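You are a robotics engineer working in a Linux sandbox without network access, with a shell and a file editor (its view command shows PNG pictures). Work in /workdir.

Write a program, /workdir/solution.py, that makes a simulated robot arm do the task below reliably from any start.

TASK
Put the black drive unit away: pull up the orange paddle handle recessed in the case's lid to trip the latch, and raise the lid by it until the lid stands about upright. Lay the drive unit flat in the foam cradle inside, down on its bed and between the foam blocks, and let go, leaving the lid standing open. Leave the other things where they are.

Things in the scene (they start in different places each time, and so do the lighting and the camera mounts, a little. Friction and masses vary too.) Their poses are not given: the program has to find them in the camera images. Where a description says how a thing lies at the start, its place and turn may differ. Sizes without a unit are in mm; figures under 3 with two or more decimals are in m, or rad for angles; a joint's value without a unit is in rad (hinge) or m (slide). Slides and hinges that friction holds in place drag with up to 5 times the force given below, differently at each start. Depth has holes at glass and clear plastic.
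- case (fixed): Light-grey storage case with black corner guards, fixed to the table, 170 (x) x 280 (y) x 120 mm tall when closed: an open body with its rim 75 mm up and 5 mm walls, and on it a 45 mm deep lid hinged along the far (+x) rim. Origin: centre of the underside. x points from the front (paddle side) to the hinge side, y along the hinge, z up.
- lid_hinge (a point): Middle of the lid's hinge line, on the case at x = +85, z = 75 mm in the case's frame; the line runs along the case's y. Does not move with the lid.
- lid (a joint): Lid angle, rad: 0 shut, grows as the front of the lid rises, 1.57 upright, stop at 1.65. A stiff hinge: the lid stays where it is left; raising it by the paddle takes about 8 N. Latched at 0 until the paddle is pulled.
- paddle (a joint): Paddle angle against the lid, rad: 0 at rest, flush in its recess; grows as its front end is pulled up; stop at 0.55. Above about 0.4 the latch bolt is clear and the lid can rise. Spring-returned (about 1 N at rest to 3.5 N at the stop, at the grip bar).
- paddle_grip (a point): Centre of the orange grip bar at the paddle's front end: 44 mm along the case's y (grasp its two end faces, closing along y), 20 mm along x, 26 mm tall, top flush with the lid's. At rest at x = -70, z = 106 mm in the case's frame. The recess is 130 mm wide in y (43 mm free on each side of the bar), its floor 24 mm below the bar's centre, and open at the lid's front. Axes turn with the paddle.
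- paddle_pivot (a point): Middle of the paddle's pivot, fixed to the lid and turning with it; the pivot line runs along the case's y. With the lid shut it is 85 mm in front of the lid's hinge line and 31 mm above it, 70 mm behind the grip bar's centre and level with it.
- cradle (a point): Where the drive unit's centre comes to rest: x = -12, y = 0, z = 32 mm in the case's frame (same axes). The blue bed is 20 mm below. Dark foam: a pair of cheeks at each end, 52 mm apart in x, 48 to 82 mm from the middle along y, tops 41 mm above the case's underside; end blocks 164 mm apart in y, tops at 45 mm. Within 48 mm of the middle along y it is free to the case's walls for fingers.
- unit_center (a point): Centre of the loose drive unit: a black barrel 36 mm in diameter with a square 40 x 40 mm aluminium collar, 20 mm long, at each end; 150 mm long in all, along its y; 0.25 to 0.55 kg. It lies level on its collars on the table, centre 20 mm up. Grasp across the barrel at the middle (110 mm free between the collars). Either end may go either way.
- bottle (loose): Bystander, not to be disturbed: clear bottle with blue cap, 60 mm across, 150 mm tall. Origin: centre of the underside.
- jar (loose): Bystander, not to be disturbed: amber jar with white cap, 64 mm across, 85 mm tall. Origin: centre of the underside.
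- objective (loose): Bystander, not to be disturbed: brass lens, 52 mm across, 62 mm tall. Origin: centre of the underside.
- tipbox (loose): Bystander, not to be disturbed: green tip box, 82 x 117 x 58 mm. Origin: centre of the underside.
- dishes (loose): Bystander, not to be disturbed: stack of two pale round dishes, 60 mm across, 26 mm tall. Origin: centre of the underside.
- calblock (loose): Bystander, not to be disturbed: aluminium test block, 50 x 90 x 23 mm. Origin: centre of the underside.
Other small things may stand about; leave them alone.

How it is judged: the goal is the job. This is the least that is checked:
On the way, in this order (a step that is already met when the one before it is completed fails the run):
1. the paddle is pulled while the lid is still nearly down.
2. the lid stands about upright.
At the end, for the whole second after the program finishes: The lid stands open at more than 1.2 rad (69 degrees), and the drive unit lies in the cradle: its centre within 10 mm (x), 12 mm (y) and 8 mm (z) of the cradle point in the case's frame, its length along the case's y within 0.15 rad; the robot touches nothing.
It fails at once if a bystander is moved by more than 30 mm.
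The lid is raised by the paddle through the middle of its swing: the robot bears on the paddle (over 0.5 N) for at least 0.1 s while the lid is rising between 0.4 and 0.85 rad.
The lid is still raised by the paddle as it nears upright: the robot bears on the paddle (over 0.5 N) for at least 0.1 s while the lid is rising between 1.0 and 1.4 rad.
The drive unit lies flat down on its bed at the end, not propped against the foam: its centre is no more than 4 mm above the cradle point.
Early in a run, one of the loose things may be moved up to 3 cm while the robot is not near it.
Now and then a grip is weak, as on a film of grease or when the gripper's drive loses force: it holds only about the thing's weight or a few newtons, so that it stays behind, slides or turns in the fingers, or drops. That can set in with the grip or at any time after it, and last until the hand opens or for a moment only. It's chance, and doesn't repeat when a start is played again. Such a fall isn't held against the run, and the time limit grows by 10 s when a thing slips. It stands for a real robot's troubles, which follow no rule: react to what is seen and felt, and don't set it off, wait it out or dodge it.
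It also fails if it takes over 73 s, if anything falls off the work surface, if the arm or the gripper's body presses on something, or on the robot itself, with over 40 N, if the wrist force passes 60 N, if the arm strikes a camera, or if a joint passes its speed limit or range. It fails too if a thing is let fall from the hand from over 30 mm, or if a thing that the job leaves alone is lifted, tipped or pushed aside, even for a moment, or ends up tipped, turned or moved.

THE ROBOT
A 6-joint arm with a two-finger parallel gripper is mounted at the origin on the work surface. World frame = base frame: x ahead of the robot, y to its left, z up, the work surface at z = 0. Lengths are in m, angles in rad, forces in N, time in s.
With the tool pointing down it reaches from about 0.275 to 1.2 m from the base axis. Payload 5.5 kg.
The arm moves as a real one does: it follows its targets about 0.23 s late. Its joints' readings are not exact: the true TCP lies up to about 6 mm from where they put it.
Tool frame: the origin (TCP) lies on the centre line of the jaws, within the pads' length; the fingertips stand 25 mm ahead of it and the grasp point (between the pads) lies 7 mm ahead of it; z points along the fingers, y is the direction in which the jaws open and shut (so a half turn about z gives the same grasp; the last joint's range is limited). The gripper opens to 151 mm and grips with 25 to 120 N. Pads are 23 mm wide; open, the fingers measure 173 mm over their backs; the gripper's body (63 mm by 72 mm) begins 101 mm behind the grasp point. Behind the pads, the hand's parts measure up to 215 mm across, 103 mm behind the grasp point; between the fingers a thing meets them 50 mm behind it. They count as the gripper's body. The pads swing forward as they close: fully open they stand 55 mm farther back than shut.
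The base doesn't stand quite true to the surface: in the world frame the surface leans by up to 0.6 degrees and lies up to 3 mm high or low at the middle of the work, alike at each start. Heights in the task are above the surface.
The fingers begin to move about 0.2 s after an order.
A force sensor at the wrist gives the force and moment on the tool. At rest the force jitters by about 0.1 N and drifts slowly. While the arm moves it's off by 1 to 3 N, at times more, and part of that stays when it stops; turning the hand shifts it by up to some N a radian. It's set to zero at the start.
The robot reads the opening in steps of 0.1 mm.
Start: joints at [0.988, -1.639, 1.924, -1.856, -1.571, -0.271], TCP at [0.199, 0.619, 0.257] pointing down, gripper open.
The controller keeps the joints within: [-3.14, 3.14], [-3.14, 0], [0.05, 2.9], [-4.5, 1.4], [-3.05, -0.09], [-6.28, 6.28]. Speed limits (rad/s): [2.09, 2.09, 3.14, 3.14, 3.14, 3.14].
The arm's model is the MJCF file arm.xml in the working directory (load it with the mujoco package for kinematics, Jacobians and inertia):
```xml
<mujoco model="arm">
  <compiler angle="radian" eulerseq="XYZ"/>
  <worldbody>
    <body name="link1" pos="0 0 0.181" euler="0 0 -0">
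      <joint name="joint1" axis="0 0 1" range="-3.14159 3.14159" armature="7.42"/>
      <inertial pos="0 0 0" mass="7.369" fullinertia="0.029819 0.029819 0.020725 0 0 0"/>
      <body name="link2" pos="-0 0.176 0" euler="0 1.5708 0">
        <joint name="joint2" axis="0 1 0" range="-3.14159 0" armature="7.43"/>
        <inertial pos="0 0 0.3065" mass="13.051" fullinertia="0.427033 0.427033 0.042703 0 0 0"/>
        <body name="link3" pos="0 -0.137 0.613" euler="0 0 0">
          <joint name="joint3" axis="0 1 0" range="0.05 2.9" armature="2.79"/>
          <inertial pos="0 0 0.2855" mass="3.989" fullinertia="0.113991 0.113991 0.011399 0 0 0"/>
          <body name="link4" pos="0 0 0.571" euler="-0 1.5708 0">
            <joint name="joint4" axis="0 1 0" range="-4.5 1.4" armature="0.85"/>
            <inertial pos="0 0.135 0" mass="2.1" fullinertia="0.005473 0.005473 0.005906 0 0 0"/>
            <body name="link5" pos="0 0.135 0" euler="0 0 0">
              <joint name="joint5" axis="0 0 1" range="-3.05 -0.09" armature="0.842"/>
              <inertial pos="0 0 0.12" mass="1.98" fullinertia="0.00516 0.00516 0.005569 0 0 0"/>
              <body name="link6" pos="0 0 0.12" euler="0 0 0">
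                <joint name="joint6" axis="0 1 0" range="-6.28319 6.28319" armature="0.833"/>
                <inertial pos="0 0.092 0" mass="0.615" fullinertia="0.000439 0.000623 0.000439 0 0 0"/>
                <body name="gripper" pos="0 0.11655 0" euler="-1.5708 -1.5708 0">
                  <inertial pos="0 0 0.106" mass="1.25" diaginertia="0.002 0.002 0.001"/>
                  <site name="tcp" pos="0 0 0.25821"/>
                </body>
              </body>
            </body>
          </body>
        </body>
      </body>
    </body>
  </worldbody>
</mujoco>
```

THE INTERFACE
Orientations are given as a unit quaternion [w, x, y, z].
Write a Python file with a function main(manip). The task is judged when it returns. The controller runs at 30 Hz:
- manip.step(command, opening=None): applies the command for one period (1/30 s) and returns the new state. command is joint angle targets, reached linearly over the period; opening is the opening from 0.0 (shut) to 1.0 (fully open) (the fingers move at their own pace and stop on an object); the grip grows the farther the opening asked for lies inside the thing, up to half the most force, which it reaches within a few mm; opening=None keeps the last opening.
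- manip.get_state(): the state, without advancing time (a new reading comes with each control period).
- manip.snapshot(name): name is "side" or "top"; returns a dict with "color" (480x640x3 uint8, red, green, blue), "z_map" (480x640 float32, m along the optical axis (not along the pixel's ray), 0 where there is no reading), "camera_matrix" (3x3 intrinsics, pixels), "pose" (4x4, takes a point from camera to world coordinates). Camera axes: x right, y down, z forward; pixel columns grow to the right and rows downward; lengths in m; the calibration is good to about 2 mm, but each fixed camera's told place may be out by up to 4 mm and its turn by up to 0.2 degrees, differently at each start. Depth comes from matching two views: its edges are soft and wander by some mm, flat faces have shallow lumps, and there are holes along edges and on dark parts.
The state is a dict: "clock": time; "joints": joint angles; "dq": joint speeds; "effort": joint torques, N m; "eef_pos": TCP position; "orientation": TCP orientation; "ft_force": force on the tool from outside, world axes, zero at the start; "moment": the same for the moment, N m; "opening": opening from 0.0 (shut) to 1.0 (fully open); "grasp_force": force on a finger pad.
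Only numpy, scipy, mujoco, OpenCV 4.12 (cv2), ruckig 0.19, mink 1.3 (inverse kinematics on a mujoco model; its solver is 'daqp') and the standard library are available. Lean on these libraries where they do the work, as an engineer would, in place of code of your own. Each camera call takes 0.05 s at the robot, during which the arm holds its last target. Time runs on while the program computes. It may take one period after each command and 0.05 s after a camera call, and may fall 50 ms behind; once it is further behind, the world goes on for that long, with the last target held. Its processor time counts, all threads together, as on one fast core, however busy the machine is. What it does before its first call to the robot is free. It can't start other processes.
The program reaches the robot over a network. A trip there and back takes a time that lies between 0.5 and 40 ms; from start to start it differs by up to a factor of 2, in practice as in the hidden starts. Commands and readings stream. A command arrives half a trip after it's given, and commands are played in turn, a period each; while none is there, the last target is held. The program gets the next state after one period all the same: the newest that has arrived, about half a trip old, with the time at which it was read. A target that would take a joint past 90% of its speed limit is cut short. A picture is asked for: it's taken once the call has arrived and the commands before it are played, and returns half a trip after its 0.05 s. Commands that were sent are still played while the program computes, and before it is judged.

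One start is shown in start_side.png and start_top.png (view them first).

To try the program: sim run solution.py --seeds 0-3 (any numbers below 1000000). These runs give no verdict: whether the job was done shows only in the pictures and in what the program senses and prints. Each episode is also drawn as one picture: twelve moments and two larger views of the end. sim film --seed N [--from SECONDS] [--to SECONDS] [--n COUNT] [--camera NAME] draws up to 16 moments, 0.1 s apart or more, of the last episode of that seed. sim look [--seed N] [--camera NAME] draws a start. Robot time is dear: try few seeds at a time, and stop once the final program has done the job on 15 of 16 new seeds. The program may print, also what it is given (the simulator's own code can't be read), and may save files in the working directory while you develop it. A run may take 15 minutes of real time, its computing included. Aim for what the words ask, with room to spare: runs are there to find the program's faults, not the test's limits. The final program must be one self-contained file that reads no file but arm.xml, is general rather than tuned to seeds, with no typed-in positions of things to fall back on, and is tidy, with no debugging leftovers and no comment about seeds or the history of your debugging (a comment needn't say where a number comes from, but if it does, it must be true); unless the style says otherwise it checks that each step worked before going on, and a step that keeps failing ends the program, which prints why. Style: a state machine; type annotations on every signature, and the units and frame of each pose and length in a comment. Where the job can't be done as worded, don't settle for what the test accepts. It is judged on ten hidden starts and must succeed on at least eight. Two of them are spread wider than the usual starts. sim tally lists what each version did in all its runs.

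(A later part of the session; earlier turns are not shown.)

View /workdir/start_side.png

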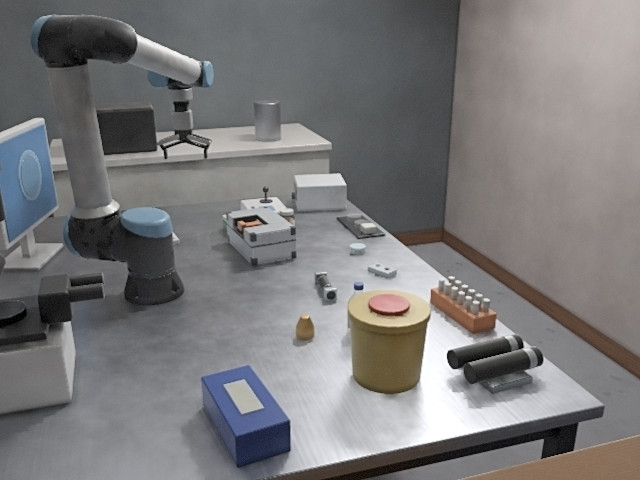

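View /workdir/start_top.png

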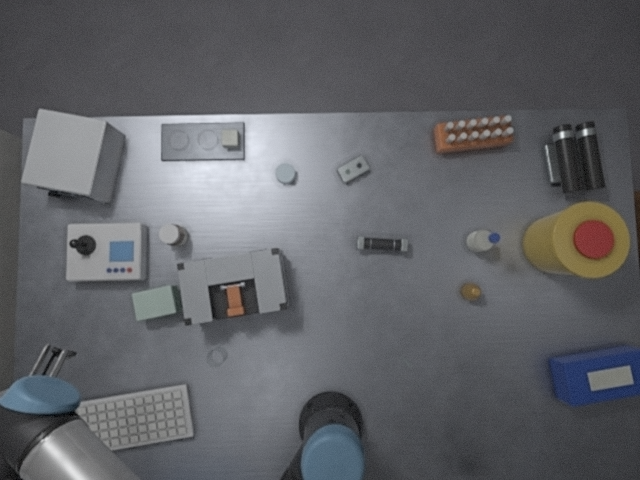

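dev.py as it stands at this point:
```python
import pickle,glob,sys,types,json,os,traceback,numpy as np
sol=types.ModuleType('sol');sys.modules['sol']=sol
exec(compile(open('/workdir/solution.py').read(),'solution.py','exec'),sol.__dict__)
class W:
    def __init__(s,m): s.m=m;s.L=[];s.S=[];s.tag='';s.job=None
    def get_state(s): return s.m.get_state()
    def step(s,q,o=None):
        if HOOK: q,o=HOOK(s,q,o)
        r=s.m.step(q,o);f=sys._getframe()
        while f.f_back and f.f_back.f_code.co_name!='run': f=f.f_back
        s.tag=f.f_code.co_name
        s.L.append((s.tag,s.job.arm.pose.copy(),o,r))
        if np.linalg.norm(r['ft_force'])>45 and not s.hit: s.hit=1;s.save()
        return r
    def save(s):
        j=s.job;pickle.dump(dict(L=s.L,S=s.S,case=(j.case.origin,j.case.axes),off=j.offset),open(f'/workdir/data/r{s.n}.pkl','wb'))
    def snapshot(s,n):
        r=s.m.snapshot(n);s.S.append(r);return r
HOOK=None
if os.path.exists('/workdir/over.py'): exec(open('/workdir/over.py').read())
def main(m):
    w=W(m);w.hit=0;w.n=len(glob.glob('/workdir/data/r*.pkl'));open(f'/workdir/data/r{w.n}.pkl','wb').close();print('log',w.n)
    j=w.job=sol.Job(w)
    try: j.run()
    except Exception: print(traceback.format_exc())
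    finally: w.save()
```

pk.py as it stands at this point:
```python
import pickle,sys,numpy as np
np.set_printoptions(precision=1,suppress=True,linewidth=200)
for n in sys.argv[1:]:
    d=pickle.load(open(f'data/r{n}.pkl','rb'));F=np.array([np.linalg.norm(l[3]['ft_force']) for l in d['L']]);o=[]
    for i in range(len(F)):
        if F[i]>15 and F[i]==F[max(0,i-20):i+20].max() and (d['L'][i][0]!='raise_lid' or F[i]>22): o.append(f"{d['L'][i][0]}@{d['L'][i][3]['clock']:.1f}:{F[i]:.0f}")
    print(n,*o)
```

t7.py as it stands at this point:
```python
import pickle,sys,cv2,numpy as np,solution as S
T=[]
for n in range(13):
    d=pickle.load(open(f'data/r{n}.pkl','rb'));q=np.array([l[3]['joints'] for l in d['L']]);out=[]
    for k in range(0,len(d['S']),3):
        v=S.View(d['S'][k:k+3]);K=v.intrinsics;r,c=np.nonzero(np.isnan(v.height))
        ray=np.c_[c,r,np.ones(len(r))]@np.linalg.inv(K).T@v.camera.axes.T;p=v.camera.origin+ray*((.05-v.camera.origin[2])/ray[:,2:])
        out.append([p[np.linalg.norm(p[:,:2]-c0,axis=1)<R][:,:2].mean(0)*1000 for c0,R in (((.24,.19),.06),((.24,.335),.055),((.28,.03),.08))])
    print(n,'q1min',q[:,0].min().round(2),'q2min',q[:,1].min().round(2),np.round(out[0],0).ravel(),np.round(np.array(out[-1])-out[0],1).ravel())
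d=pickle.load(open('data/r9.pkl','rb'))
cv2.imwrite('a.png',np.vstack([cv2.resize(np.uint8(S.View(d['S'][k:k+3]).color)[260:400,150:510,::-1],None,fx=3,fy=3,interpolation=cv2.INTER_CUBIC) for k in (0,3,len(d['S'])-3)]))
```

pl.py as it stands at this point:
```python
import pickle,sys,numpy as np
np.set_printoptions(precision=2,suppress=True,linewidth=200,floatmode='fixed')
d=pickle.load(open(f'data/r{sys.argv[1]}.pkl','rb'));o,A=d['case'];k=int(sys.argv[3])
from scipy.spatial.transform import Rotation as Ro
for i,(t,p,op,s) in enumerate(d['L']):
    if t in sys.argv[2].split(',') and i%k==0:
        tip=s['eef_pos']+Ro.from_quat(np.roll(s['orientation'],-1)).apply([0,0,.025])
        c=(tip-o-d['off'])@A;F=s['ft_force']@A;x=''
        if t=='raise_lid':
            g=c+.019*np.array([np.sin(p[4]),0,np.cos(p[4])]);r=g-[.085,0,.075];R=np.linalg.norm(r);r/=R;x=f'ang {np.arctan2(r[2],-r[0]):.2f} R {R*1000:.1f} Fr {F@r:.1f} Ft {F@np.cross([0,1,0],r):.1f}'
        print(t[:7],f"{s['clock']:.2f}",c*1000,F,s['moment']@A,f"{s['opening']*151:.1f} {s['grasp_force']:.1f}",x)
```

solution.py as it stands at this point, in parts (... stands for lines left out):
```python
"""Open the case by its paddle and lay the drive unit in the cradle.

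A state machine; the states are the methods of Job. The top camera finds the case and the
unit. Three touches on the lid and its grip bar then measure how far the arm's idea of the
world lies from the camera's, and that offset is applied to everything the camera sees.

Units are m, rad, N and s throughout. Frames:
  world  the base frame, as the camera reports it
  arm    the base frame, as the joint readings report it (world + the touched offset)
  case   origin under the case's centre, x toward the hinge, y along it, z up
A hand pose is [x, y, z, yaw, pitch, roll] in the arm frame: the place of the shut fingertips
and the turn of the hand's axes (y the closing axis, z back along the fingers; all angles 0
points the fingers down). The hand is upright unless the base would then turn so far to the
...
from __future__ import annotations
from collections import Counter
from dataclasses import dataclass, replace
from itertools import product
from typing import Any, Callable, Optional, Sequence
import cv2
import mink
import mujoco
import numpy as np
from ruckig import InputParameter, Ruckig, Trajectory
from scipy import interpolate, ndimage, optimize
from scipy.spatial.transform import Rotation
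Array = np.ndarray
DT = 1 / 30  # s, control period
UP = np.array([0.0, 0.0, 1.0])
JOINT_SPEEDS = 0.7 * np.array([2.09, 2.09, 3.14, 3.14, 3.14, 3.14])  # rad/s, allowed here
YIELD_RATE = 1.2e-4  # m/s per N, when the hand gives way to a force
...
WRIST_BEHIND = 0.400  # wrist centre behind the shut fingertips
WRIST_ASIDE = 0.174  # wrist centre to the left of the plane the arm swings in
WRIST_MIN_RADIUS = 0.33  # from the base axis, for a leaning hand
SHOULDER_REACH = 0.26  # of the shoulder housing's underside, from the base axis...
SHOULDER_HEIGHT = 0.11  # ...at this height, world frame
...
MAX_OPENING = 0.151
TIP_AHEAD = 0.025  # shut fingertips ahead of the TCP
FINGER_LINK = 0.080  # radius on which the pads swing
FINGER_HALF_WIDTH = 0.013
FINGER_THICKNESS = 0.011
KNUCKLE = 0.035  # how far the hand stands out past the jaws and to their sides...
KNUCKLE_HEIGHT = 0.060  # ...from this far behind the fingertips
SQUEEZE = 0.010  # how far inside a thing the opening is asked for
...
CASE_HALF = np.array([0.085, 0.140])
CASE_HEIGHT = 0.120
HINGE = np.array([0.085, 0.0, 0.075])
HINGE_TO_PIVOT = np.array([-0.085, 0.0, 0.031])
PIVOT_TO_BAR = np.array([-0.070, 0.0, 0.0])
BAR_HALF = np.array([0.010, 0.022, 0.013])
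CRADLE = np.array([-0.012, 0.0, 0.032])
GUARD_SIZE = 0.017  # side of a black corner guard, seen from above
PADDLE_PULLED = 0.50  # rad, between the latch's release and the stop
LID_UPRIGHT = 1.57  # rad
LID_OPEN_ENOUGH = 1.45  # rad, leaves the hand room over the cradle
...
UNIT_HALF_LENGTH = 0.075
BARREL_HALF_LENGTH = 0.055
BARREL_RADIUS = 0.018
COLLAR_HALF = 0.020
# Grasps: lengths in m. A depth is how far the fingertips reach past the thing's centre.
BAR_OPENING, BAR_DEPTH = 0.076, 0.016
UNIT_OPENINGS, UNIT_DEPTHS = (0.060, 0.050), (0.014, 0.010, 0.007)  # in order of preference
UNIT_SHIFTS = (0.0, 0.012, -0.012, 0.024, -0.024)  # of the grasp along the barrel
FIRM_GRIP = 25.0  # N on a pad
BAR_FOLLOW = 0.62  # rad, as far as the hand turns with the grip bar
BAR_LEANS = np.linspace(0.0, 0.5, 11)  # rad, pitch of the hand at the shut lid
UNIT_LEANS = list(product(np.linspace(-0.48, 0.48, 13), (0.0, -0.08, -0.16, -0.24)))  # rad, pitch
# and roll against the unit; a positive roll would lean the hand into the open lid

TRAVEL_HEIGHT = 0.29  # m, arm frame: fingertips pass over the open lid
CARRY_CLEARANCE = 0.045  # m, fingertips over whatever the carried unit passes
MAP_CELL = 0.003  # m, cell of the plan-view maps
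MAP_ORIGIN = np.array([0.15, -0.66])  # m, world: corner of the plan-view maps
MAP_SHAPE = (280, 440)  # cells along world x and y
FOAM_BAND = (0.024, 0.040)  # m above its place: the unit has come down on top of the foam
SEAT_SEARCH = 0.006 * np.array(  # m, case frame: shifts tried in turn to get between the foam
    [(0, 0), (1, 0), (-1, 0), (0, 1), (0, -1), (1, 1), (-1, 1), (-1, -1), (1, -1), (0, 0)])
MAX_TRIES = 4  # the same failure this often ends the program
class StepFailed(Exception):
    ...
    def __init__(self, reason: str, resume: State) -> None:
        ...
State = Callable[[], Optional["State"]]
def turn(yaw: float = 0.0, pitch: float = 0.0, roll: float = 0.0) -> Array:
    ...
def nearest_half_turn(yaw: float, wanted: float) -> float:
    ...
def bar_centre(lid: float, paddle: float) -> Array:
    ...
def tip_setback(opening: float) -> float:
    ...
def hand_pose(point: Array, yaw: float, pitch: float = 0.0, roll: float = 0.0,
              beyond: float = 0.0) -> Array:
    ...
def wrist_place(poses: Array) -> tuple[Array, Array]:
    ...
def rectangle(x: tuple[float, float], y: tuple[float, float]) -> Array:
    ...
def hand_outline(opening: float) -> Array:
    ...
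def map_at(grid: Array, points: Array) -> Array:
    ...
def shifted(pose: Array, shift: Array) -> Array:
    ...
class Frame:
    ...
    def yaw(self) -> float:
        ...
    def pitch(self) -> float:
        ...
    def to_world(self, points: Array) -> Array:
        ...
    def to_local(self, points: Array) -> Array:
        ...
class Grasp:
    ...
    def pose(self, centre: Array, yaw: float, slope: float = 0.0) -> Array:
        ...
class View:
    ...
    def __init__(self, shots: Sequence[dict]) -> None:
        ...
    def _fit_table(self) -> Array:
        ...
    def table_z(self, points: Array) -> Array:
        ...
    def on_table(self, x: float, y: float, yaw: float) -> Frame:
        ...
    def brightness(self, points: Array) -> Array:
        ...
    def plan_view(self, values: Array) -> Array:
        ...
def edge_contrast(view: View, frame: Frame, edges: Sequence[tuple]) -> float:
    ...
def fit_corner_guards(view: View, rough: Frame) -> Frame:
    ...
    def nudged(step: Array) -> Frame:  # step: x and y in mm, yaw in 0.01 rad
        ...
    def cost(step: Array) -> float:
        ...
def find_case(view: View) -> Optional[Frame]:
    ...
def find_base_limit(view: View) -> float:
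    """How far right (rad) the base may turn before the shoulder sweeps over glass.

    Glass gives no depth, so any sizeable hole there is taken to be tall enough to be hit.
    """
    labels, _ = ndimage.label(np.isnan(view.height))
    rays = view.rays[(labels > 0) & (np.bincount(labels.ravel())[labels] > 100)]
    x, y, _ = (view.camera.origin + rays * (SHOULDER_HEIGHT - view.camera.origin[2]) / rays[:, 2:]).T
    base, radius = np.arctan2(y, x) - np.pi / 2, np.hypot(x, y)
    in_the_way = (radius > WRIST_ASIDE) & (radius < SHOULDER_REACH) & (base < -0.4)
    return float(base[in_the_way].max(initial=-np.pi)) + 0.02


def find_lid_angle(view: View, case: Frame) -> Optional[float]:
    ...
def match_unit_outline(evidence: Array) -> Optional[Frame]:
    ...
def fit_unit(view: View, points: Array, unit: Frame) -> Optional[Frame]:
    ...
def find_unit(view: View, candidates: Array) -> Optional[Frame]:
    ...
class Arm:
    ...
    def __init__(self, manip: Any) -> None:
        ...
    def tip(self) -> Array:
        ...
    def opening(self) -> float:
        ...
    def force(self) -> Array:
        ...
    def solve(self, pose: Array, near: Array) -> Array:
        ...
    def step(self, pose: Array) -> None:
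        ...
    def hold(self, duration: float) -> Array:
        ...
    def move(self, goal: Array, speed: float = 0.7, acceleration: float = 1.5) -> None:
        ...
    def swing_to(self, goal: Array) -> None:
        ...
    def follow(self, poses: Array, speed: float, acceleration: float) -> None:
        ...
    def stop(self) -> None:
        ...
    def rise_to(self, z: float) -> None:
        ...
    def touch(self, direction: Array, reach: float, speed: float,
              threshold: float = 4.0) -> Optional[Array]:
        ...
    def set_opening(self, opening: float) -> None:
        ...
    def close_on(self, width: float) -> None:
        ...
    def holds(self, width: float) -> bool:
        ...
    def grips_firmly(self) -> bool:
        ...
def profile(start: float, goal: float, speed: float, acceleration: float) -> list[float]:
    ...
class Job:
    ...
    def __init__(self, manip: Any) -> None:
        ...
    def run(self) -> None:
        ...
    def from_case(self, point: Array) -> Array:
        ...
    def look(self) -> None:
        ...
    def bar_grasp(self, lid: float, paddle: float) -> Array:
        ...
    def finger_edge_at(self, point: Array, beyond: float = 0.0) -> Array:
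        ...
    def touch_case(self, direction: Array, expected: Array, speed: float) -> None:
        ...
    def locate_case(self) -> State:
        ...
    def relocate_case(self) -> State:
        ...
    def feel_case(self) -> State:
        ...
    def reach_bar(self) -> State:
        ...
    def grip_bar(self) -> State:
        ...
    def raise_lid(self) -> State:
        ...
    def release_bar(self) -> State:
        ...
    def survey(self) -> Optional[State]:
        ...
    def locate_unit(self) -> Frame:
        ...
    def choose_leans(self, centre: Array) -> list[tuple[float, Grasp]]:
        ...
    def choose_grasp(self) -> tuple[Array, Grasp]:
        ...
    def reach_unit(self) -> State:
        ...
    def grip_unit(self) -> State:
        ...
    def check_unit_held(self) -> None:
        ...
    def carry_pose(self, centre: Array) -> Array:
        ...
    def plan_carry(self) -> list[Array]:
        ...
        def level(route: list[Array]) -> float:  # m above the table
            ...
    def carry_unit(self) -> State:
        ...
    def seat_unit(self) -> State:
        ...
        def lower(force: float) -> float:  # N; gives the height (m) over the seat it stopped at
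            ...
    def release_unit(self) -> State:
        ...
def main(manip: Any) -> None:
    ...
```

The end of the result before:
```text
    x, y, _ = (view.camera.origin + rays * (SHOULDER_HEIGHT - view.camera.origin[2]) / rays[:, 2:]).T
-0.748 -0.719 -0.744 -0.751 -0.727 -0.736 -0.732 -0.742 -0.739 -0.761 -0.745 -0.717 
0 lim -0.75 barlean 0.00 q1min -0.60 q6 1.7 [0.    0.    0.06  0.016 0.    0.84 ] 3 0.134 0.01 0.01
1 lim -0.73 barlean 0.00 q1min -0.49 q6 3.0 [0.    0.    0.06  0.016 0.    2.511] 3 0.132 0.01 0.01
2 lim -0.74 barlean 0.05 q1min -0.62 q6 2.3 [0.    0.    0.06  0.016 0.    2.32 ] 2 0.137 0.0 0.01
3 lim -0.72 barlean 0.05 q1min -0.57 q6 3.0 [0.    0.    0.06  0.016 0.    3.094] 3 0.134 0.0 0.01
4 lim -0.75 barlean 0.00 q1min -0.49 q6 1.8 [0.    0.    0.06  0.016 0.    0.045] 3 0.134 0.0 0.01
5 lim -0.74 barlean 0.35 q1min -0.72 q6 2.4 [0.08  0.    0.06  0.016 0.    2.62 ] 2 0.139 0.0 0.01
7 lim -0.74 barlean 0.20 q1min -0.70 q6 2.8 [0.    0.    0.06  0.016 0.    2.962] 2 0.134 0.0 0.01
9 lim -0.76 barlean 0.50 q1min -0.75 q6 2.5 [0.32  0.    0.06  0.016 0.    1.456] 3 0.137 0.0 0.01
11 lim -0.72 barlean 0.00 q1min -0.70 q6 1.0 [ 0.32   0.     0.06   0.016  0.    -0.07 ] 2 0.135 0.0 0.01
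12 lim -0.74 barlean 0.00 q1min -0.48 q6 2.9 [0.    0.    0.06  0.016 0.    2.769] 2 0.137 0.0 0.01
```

```bash
cd /workdir; python - <<'E'
s=open('solution.py').read()
s=s.replace('''    x, y, _ = (view.camera.origin + rays * (SHOULDER_HEIGHT - view.camera.origin[2]) / rays[:, 2:]).T
''','''    eye = view.camera.origin
    x, y, _ = (eye + rays * (SHOULDER_HEIGHT - eye[2]) / rays[:, 2:]).T
''')
open('solution.py','w').write(s)
E
echo "# lean tests" >> dev.py
for s in 9 11 101; do sim run dev.py --seeds $s-$s | grep -v -E "^1 run|printed|locate_case|release|drawn"; done; python pk.py 13 14 15; sed -i 's/range(13)/range(13,len(__import__("glob").glob("data\/r*.pkl")))/' t7.py; python t7.py 2>&1 | grep q1; sim tally | tail -2;  python pl.py 13 raise_lid 10 | awk '{print $2,$(NF-9),$(NF-8),$(NF-6),$(NF-4),$(NF-2),$NF}' | tr '\n' '|'; ls -t pics | head -3
```

```text
seed 9: ran (49.44 s, 0.42 s of it while the program computed)
  peaks (forces smoothed over 0.04 s; joint_speed as a share of its limit): {'wrist_N': 17.39, 'joint_speed': 0.63}
    log 13
      0.0 s  feel_case
             arm minus camera: [-7.  -2.4 -5.4] mm
     11.7 s  grip_bar
     13.5 s  raise_lid
     21.6 s  survey
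             lid at 1.67 rad
             unit [254.7 271.3 -13.1] mm and 0.28 rad from its place
     24.3 s  reach_unit
     31.1 s  grip_unit
     33.9 s  carry_unit
     38.1 s  seat_unit
             borne -0.3 mm over its place
     44.2 s  survey
             lid at 1.65 rad
             unit [ 1.2 -1.8 -0.7] mm and 0.01 rad from its place
    Done: the unit lies in the cradle and the lid stands open.
seed 11: ran (47.69 s, 0.42 s of it while the program computed)
  peaks (forces smoothed over 0.04 s; joint_speed as a share of its limit): {'wrist_N': 22.74, 'joint_speed': 0.63}
    log 14
      0.0 s  feel_case
             arm minus camera: [ 4.3 -1.5 -4.2] mm
     11.8 s  grip_bar
     13.6 s  raise_lid
     21.7 s  survey
             lid at 1.66 rad
             unit [  25.2 -451.3  -13. ] mm and 1.37 rad from its place
     23.9 s  reach_unit
     30.7 s  grip_unit
     33.7 s  carry_unit
     37.3 s  seat_unit
             borne -0.2 mm over its place
     43.4 s  survey
             lid at 1.66 rad
             unit [-0.6 -1.5 -1. ] mm and 0.02 rad from its place
    Done: the unit lies in the cradle and the lid stands open.
seed 101: ran (49.32 s, 0.41 s of it while the program computed)
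  peaks (forces smoothed over 0.04 s; joint_speed as a share of its limit): {'wrist_N': 18.62, 'joint_speed': 0.64}
    log 15
      0.0 s  feel_case
             arm minus camera: [-3.3 -2.  -8.7] mm
     12.4 s  grip_bar
     14.2 s  raise_lid
     22.3 s  survey
             lid at 1.68 rad
             unit [ 90.2 281.7 -12.9] mm and 0.46 rad from its place
     25.0 s  reach_unit
     31.6 s  grip_unit
     34.4 s  carry_unit
     38.1 s  seat_unit
             borne -0.6 mm over its place
     44.3 s  survey
             lid at 1.67 rad
             unit [ 0.8  0.4 -0.9] mm and 0.03 rad from its place
    Done: the unit lies in the cradle and the lid stands open.
13 feel_case@6.0:16 feel_case@8.6:16 grip_bar@11.8:16
14 feel_case@5.0:20 grip_bar@11.8:25 grip_unit@32.2:20 seat_unit@42.8:16
15 grip_bar@12.5:18
13 q1min -0.77 q2min -2.15 [219. 182. 215. 330. 249.  23.] [0. 0. 0. 0. 0. 0.]
14 q1min -0.7 q2min -1.89 [218. 179. 210. 327. 258.  30.] [0. 0. 0. 0. 0. 0.]
15 q1min -0.73 q2min -2.03 [219. 180. 212. 326. 252.  24.] [0. 0. 0. 0. 0. 0.]
version 6, dev.py: 3 runs, on seeds 9,11,101; peak wrist force 23 N, highest fall 0 mm, largest shift of a thing to be left alone 0 mm
The program as it stands hasn't run.
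13.61 42.4 60.7 0.20 157.8 -0.8 2.9|13.94 42.4 61.1 0.20 157.3 -1.4 -0.6|14.28 42.4 61.1 0.23 157.2 -1.9 -1.2|14.61 42.4 61.2 0.28 158.2 -1.3 -0.7|14.94 42.4 61.2 0.33 158.9 0.2 -0.7|15.28 42.4 61.4 0.39 159.7 2.0 -1.3|15.61 42.4 61.4 0.41 160.1 2.4 -1.5|15.94 42.4 62.4 0.43 159.2 -5.3 -15.1|16.27 42.2 62.9 0.52 160.1 0.5 -15.6|16.61 42.2 63.1 0.63 160.5 0.3 -15.5|16.94 42.2 63.0 0.74 160.4 -3.7 -15.8|17.27 42.2 63.0 0.86 160.0 -7.5 -15.0|17.61 42.2 63.1 0.97 159.6 -9.5 -14.4|17.94 42.2 63.3 1.08 159.1 -9.9 -13.8|18.27 42.2 63.3 1.19 158.6 -9.4 -13.2|18.61 42.2 63.3 1.31 158.1 -9.6 -13.0|18.94 42.2 63.3 1.42 157.6 -9.0 -11.9|19.27 42.2 63.2 1.54 157.1 -8.6 -12.0|19.61 42.2 63.1 1.65 156.7 -8.9 -12.0|19.94 42.2 63.3 1.77 156.5 -4.1 -10.5|20.27 42.2 63.6 1.88 156.5 -1.3 -9.9|20.61 42.2 65.1 1.97 157.4 9.4 -12.7|20.94 42.2 65.0 1.99 157.6 6.5 -12.2|film_38_101.png
film_37_11.png
film_36_9.png
```

```bash
cd /workdir; cat > over.py <<'E'
st={}
sol.UNIT_LEANS=[(0.32,-0.24)]
def HOOK(w,q,o):
    t=w.job.arm.state['clock'];st.setdefault(w.tag,t)
    if 'raise_lid' in st and 3.0<t-st['raise_lid']<3.8: o=52/151
    return q,o
E
sim run dev.py --seeds 9-9 | grep -v -E "^1 run|printed|locate_case|release"; rm over.py; python pk.py 16; python t7.py 2>&1 | grep q1 | tail -1; cp pics/$(ls -t pics | head -1) a.png
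```

View /workdir/a.png

```text
seed 9: ran (60.62 s, 0.41 s of it while the program computed)
  peaks (forces smoothed over 0.04 s; joint_speed as a share of its limit): {'wrist_N': 18.41, 'joint_speed': 0.69}
    log 16
      0.0 s  feel_case
             arm minus camera: [-7.  -2.4 -5.4] mm
     11.7 s  grip_bar
     13.5 s  raise_lid
             raise_lid failed: the grip bar slipped from the fingers
     17.3 s  survey
             lid at 0.32 rad
             survey failed: the lid is not upright
     20.3 s  reach_bar
     24.3 s  grip_bar
     25.9 s  raise_lid
     33.0 s  survey
             lid at 1.66 rad
             unit [254.6 271.3 -13.4] mm and 0.28 rad from its place
     35.7 s  reach_unit
     42.4 s  grip_unit
     45.2 s  carry_unit
     49.5 s  seat_unit
             borne -0.3 mm over its place
     55.6 s  survey
             lid at 1.66 rad
             unit [ 0.6 -1.8 -0.9] mm and 0.01 rad from its place
    Done: the unit lies in the cradle and the lid stands open.
seed 9 drawn, picture: /workdir/pics/film_39_9.png
16 feel_case@6.0:16 feel_case@8.6:16 grip_bar@11.8:16 seat_unit@55.0:16
16 q1min -0.93 q2min -2.15 [219. 182. 215. 330. 249.  23.] [ 0.2 -0.1  0.   0.   0.   0. ]
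```

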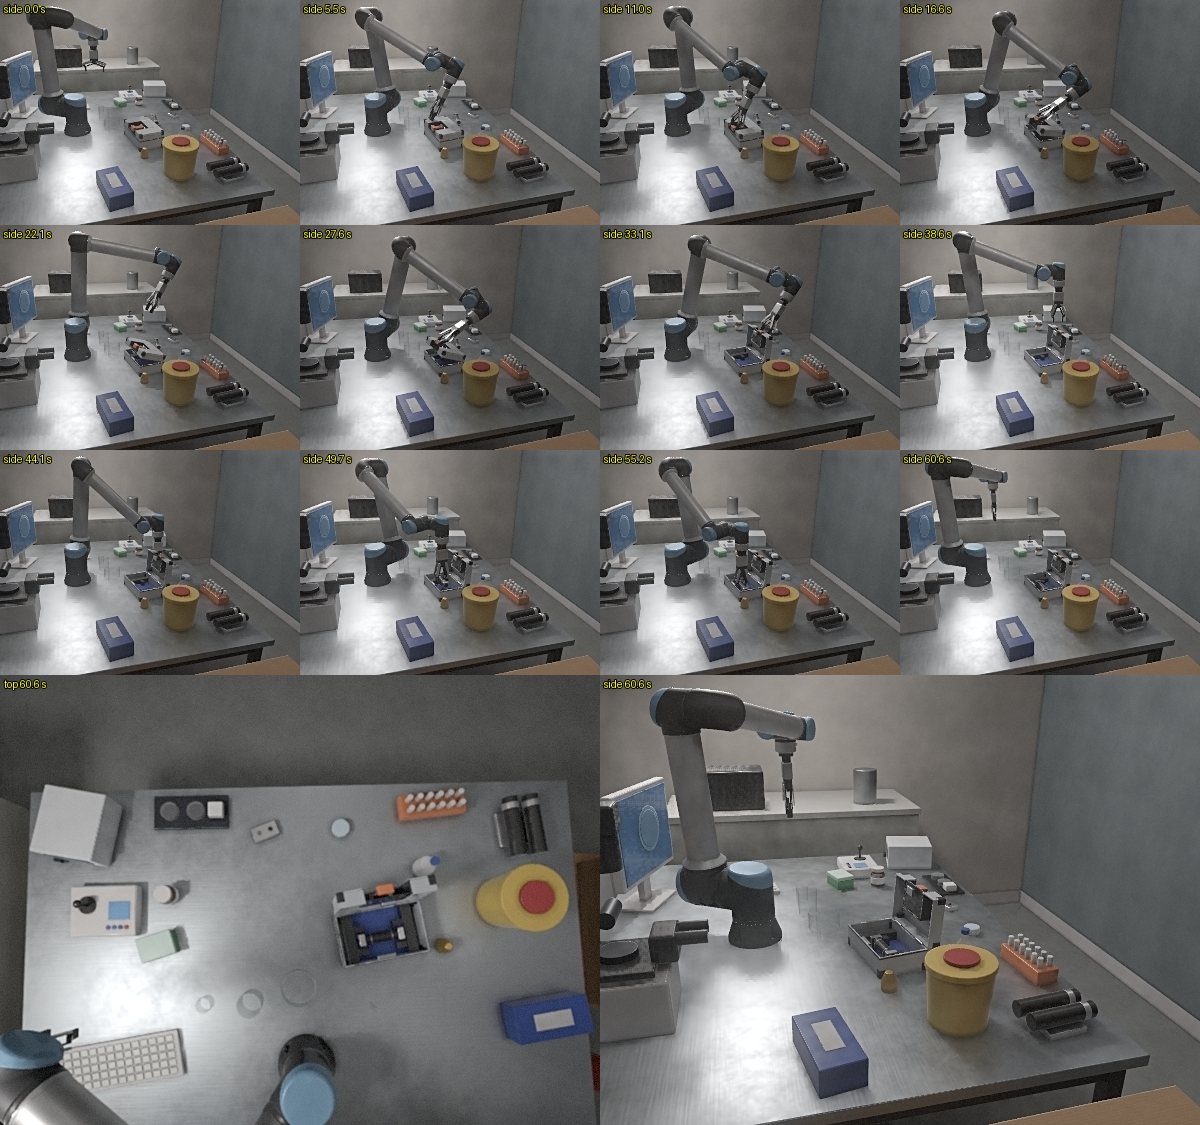

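```bash
cd /workdir; python - <<'E'
s=open('solution.py').read()
i=s.index('A state machine;');j=s.index('Units are m')
s=s[:i]+'''A state machine; the states are methods of Job. The top camera finds the case and the unit.
Three touches on the lid and its grip bar then measure how far the arm's idea of the world
lies from the camera's, and that offset is applied to everything the camera sees.

'''+s[j:]
s=s.replace('''UNIT_LEANS = list(product(np.linspace(-0.48, 0.48, 13), (0.0, -0.08, -0.16, -0.24)))  # rad, pitch
# and roll against the unit; a positive roll would lean the hand into the open lid
''','''# rad, (pitch, roll) of the hand against the unit; a positive roll would lean it into the open lid
UNIT_LEANS = list(product(np.linspace(-0.48, 0.48, 13), (0.0, -0.08, -0.16, -0.24)))
''')
open('solution.py','w').write(s)
import ast
for f in ast.walk(ast.parse(s)):
    if isinstance(f,ast.Lambda): print('lambda',f.lineno)
    if isinstance(f,ast.FunctionDef) and (f.returns is None or any(a.annotation is None and a.arg!='self' for a in f.args.args)): print(f.name)
import re
for n in re.findall(r'^([A-Z_]+) =',s,re.M):
    if len(re.findall(r'\b'+n+r'\b',s))<2: print('unused',n)
E
awk 'length>100' solution.py; sed -n '/def grip_unit/,$p' solution.py; sim run solution.py --seeds 200-207 > f2.txt; grep -E "^seed .*(ran|stop)|peaks|failed|Giving|Done|borne|rror" f2.txt | cut -c1-130 | sed 's/(forces.*limit)//'; grep -B2 Done f2.txt | grep -v -E "Done|--"; sim tally | tail -1
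```

```text
    def grip_unit(self) -> State:
        """Close on the barrel and lift it clear of the ground to feel its weight."""
        arm = self.arm
        empty = arm.hold(0.1)
        arm.close_on(2 * BARREL_RADIUS)
        if not arm.holds(2 * BARREL_RADIUS):
            raise StepFailed("the fingers did not close on the barrel", self.release_unit)
        if not arm.grips_firmly():
            arm.set_opening(self.grasp.opening)
            raise StepFailed("the grip on the barrel is weak", self.grip_unit)
        arm.move(shifted(arm.pose, 0.020 * UP), speed=0.06)
        weight = (empty - arm.hold(0.5))[2]
        if not arm.holds(2 * BARREL_RADIUS):
            raise StepFailed("the unit stayed behind", self.release_unit)
        if weight < 1.2 or not arm.grips_firmly():
            arm.touch(-UP, 0.020, 0.012)
            raise StepFailed("the unit does not hang firmly in the hand", self.release_unit)
        return self.carry_unit

    def check_unit_held(self) -> None:
        if not self.arm.holds(2 * BARREL_RADIUS):
            self.arm.watch = None
            self.arm.stop()
            raise StepFailed("the unit slipped from the fingers", self.release_unit)

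    def carry_pose(self, centre: Array) -> Array:
        """Hand pose that holds the unit along the hinge, its centre at `centre` (m, case frame)."""
        return self.grasp.pose(self.from_case(centre), self.case.yaw + np.pi / 2)

    def plan_carry(self) -> list[Array]:
        """Hand poses of the lowest free level route from over the hand to over the cradle."""
        heights = ndimage.maximum_filter(self.obstacles, size=11)
        grasp, length = self.grasp, UNIT_HALF_LENGTH + abs(self.grasp.shift) + 0.01
        unit = rectangle((-length, length), (-COLLAR_HALF, COLLAR_HALF))
        hand = hand_outline(2 * BARREL_RADIUS) @ turn(0.0, grasp.pitch, grasp.roll).T
        load = np.vstack([unit, hand])  # m from the fingertips, before the yaw
        start, goal = np.r_[self.arm.pose[:4], grasp.pitch, grasp.roll], self.carry_pose(CRADLE)
        side = np.sign(self.case.to_local(start[:3])[1])
        detours = [self.carry_pose(np.array([x, side * y, 0.0]))  # past the lid's edge
                   for x, y in ((CRADLE[0], 0.24), (-0.05, 0.26))]

        def level(route: list[Array]) -> float:  # m above the table
            poses = np.concatenate([np.linspace(a, b, 20) for a, b in zip(route, route[1:])])
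            swept = np.concatenate([np.r_[p[:2] - self.offset[:2], 0.0] + load @ turn(p[3]).T
                                    for p in poses])
            return max(float(np.max(map_at(heights, swept) - swept[:, 2])), 0.09) + CARRY_CLEARANCE

        routes = [[start, goal]] + [[start, via, goal] for via in detours]
        lowest = routes[np.argmin([level(route) + 0.005 * len(route) for route in routes])]
        z = self.from_case(level(lowest) * UP)[2]
        return [np.r_[pose[:2], z, pose[3:]] for pose in lowest]

    def carry_unit(self) -> State:
        self.arm.watch = self.check_unit_held
        for pose in self.plan_carry() + [self.carry_pose(CRADLE + 0.041 * UP)]:
            self.arm.move(pose, speed=0.3, acceleration=0.8)
        return self.seat_unit

    def seat_unit(self) -> State:
        """Lower the unit until its bed bears it, feeling for the gap if it lands on the foam."""
        arm, seat = self.arm, self.carry_pose(CRADLE)

        def lower(force: float) -> float:  # N; gives the height (m) over the seat it stopped at
            contact = arm.touch(-UP, arm.pose[2] - seat[2] + 0.010, 0.009, force)
            if contact is None:
                raise StepFailed("nothing bears the unit", self.release_unit)
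            return float(contact[2] - seat[2])

        for shift in SEAT_SEARCH:
            arm.move(np.r_[seat[:2] + self.case.axes[:2, :2] @ shift, arm.pose[2:]], speed=0.05)
            height = lower(5.0)
            if not FOAM_BAND[0] < height < FOAM_BAND[1]:
                break
        if height > 0.003:  # it may have turned in the fingers: press it level
            height = lower(18.0)
        print(f"         borne {1000 * height:.1f} mm over its place")
        if height > FOAM_BAND[0]:
            raise StepFailed("the unit does not go down between the foam", self.release_unit)
        arm.move(shifted(arm.pose, -0.001 * UP))
        return self.release_unit

    def release_unit(self) -> State:
        self.arm.watch = None
        self.arm.set_opening(self.grasp.opening)
        return self.survey


def main(manip: Any) -> None:
    Job(manip).run()
seed 200: ran (47.98 s, 0.42 s of it while the program computed)
  peaks : {'wrist_N': 20.11, 'joint_speed': 0.7}
             borne -0.2 mm over its place
    Done: the unit lies in the cradle and the lid stands open.
seed 201: ran (46.89 s, 0.42 s of it while the program computed)
  peaks : {'wrist_N': 21.56, 'joint_speed': 0.69}
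             borne -0.8 mm over its place
    Done: the unit lies in the cradle and the lid stands open.
seed 202: ran (48.53 s, 0.42 s of it while the program computed)
  peaks : {'wrist_N': 19.09, 'joint_speed': 0.62}
             borne -0.5 mm over its place
    Done: the unit lies in the cradle and the lid stands open.
seed 203: ran (49.04 s, 0.42 s of it while the program computed)
  peaks : {'wrist_N': 19.59, 'joint_speed': 0.7}
             borne -1.6 mm over its place
    Done: the unit lies in the cradle and the lid stands open.
seed 204: ran (47.0 s, 0.37 s of it while the program computed)
  peaks : {'wrist_N': 24.23, 'joint_speed': 0.7}
             borne 1.7 mm over its place
    Done: the unit lies in the cradle and the lid stands open.
seed 205: ran (47.73 s, 0.36 s of it while the program computed)
  peaks : {'wrist_N': 18.02, 'joint_speed': 0.7}
             borne 0.0 mm over its place
    Done: the unit lies in the cradle and the lid stands open.
seed 206: ran (47.28 s, 0.37 s of it while the program computed)
  peaks : {'wrist_N': 23.31, 'joint_speed': 0.69}
             borne -0.7 mm over its place
    Done: the unit lies in the cradle and the lid stands open.
seed 207: ran (47.75 s, 0.36 s of it while the program computed)
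  peaks : {'wrist_N': 22.29, 'joint_speed': 0.66}
             borne 0.4 mm over its place
    Done: the unit lies in the cradle and the lid stands open.
             lid at 1.64 rad
             unit [ 0.4  1.4 -0.5] mm and 0.05 rad from its place
             lid at 1.63 rad
             unit [-0.6  0.2 -0.1] mm and 0.02 rad from its place
             lid at 1.68 rad
             unit [-2.5  2.8 -1. ] mm and 0.00 rad from its place
             lid at 1.65 rad
             unit [ 0.7  4.9 -0.3] mm and 0.01 rad from its place
             lid at 1.65 rad
             unit [ 0.3  4.6 -0. ] mm and 0.02 rad from its place
             lid at 1.64 rad
             unit [-1.   1.4 -1.1] mm and 0.01 rad from its place
             lid at 1.68 rad
             unit [-0.4 -1.9 -0.9] mm and 0.01 rad from its place
             lid at 1.65 rad
             unit [-1.1 -0.8 -0.9] mm and 0.04 rad from its place
version 7, solution.py as it stands: 8 runs, on seeds 200-207; peak wrist force 24 N, highest fall 0 mm, largest shift of a thing to be left alone 0 mm
```

```bash
cd /workdir; sim run solution.py --seeds 208-215 > f3.txt; grep -E "^seed .*(ran|stop)|peaks|failed|Giving|Done|borne|rror" f3.txt | cut -c1-130 | sed 's/(forces.*limit)//'; grep -B2 Done f3.txt | grep -v -E "Done|--"; sim tally; python - <<'E'
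import cv2,glob,numpy as np
T=[cv2.imread(glob.glob(f'/workdir/pics/film_*_{s}.png')[0])[675+90:675+360,60:540] for s in range(200,216)]
cv2.imwrite('/workdir/b.png',np.vstack([np.hstack(T[i:i+4]) for i in (0,4,8,12)]))
E
```

View /workdir/b.png

```text
seed 208: ran (64.38 s, 0.52 s of it while the program computed)
  peaks : {'wrist_N': 44.42, 'joint_speed': 0.7}
             grip_unit failed: the unit stayed behind
             survey failed: the unit does not lie in the cradle
             grip_unit failed: the grip on the barrel is weak
             borne 0.5 mm over its place
    Done: the unit lies in the cradle and the lid stands open.
seed 209: ran (47.79 s, 0.34 s of it while the program computed)
  peaks : {'wrist_N': 22.97, 'joint_speed': 0.7}
             borne -1.5 mm over its place
    Done: the unit lies in the cradle and the lid stands open.
seed 210: ran (50.48 s, 0.35 s of it while the program computed)
  peaks : {'wrist_N': 20.72, 'joint_speed': 0.7}
             borne -1.4 mm over its place
    Done: the unit lies in the cradle and the lid stands open.
seed 211: ran (60.42 s, 0.53 s of it while the program computed)
  peaks : {'wrist_N': 22.63, 'joint_speed': 0.7}
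             grip_unit failed: the unit does not hang firmly in the hand
             survey failed: the unit does not lie in the cradle
             borne -0.1 mm over its place
    Done: the unit lies in the cradle and the lid stands open.
seed 212: ran (48.03 s, 0.38 s of it while the program computed)
  peaks : {'wrist_N': 18.33, 'joint_speed': 0.69}
             borne 1.5 mm over its place
    Done: the unit lies in the cradle and the lid stands open.
seed 213: ran (47.88 s, 0.36 s of it while the program computed)
  peaks : {'wrist_N': 17.85, 'joint_speed': 0.69}
             borne 1.6 mm over its place
    Done: the unit lies in the cradle and the lid stands open.
seed 214: ran (47.08 s, 0.37 s of it while the program computed)
  peaks : {'wrist_N': 19.15, 'joint_speed': 0.69}
             borne -1.0 mm over its place
    Done: the unit lies in the cradle and the lid stands open.
seed 215: ran (46.72 s, 0.38 s of it while the program computed)
  peaks : {'wrist_N': 21.36, 'joint_speed': 0.69}
             borne -0.0 mm over its place
    Done: the unit lies in the cradle and the lid stands open.
             lid at 1.65 rad
             unit [ 0.7  2.3 -1.6] mm and 0.01 rad from its place
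             lid at 1.66 rad
             unit [ 0.7 -0.5 -0.5] mm and 0.02 rad from its place
             lid at 1.65 rad
             unit [-0.   0.1 -1.1] mm and 0.01 rad from its place
             lid at 1.63 rad
             unit [-0.7  2.  -1.3] mm and 0.03 rad from its place
             lid at 1.64 rad
             unit [-0.2 -2.7 -0.4] mm and 0.02 rad from its place
             lid at 1.63 rad
             unit [-1.6 -0.4 -0.8] mm and 0.02 rad from its place
             lid at 1.66 rad
             unit [-0.5 -2.8 -1.2] mm and 0.02 rad from its place
             lid at 1.64 rad
             unit [-1.1  3.4 -1.1] mm and 0.01 rad from its place
version 1, cap.py: 12 runs, on seeds 0-11; peak wrist force 0 N, highest fall 0 mm, largest shift of a thing to be left alone 0 mm
version 2, e1.py: 1 runs, on seeds 0; peak wrist force 35 N, highest fall 0 mm, largest shift of a thing to be left alone 0 mm
version 3, dev.py: 1 runs, on seeds 0; peak wrist force 62 N, highest fall 0 mm, largest shift of a thing to be left alone 0 mm
version 4, dev.py: 13 runs, on seeds 0-12; peak wrist force 51 N, highest fall 99 mm, largest shift of a thing to be left alone 3 mm
version 5, solution.py: 8 runs, on seeds 100-107; peak wrist force 22 N, highest fall 0 mm, largest shift of a thing to be left alone 2 mm
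version 6, dev.py: 4 runs, on seeds 9,11,101; peak wrist force 23 N, highest fall 0 mm, largest shift of a thing to be left alone 0 mm
version 7, solution.py as it stands: 16 runs, on seeds 200-215; peak wrist force 44 N, highest fall 0 mm, largest shift of a thing to be left alone 0 mm
```

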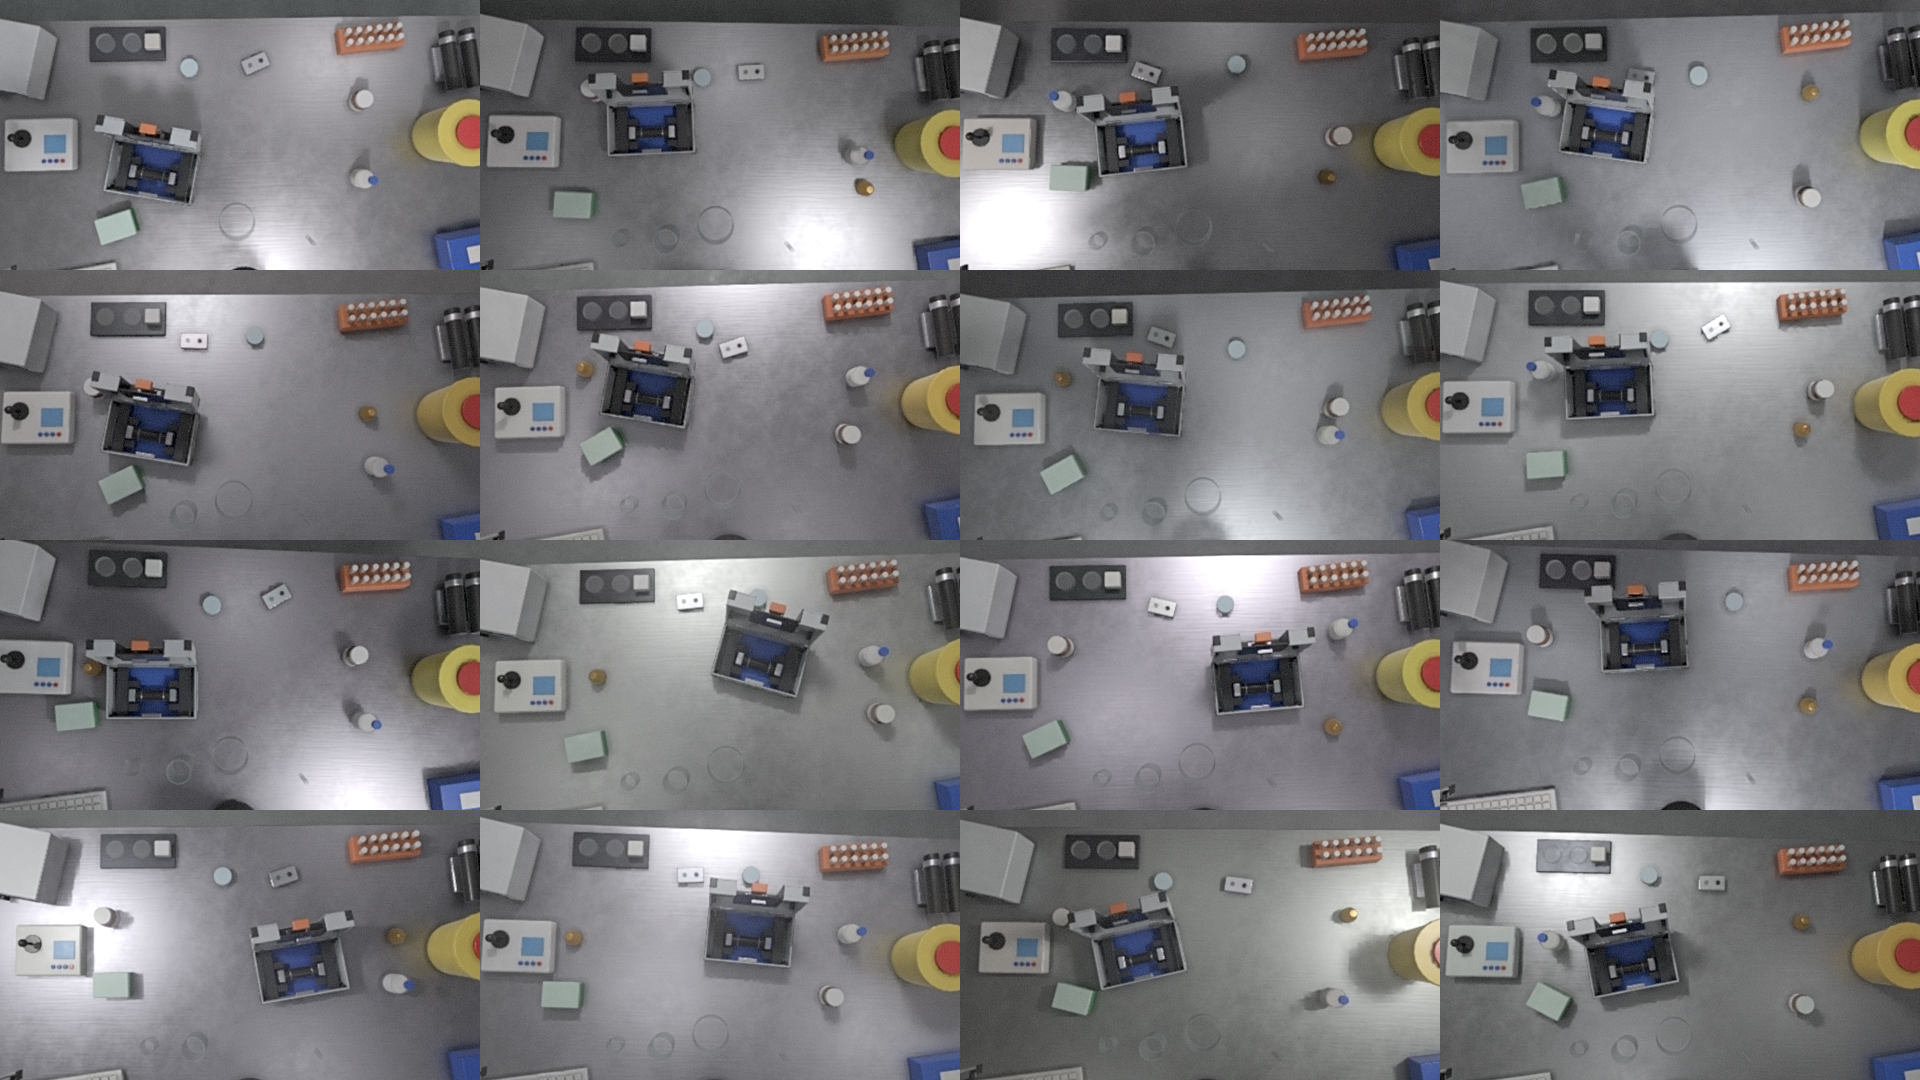

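```bash
cd /workdir; rm -rf data __pycache__ a.png b.png cap.py dev.py e1.py p0.py pk.py pl.py t[1-9].py v.py v5.py f[123].txt; ls; sim tally | tail -1
```

```text
arm.xml
pics
solution.py
start_side.png
start_top.png
version 7, solution.py as it stands: 16 runs, on seeds 200-215; peak wrist force 44 N, highest fall 0 mm, largest shift of a thing to be left alone 0 mm
```

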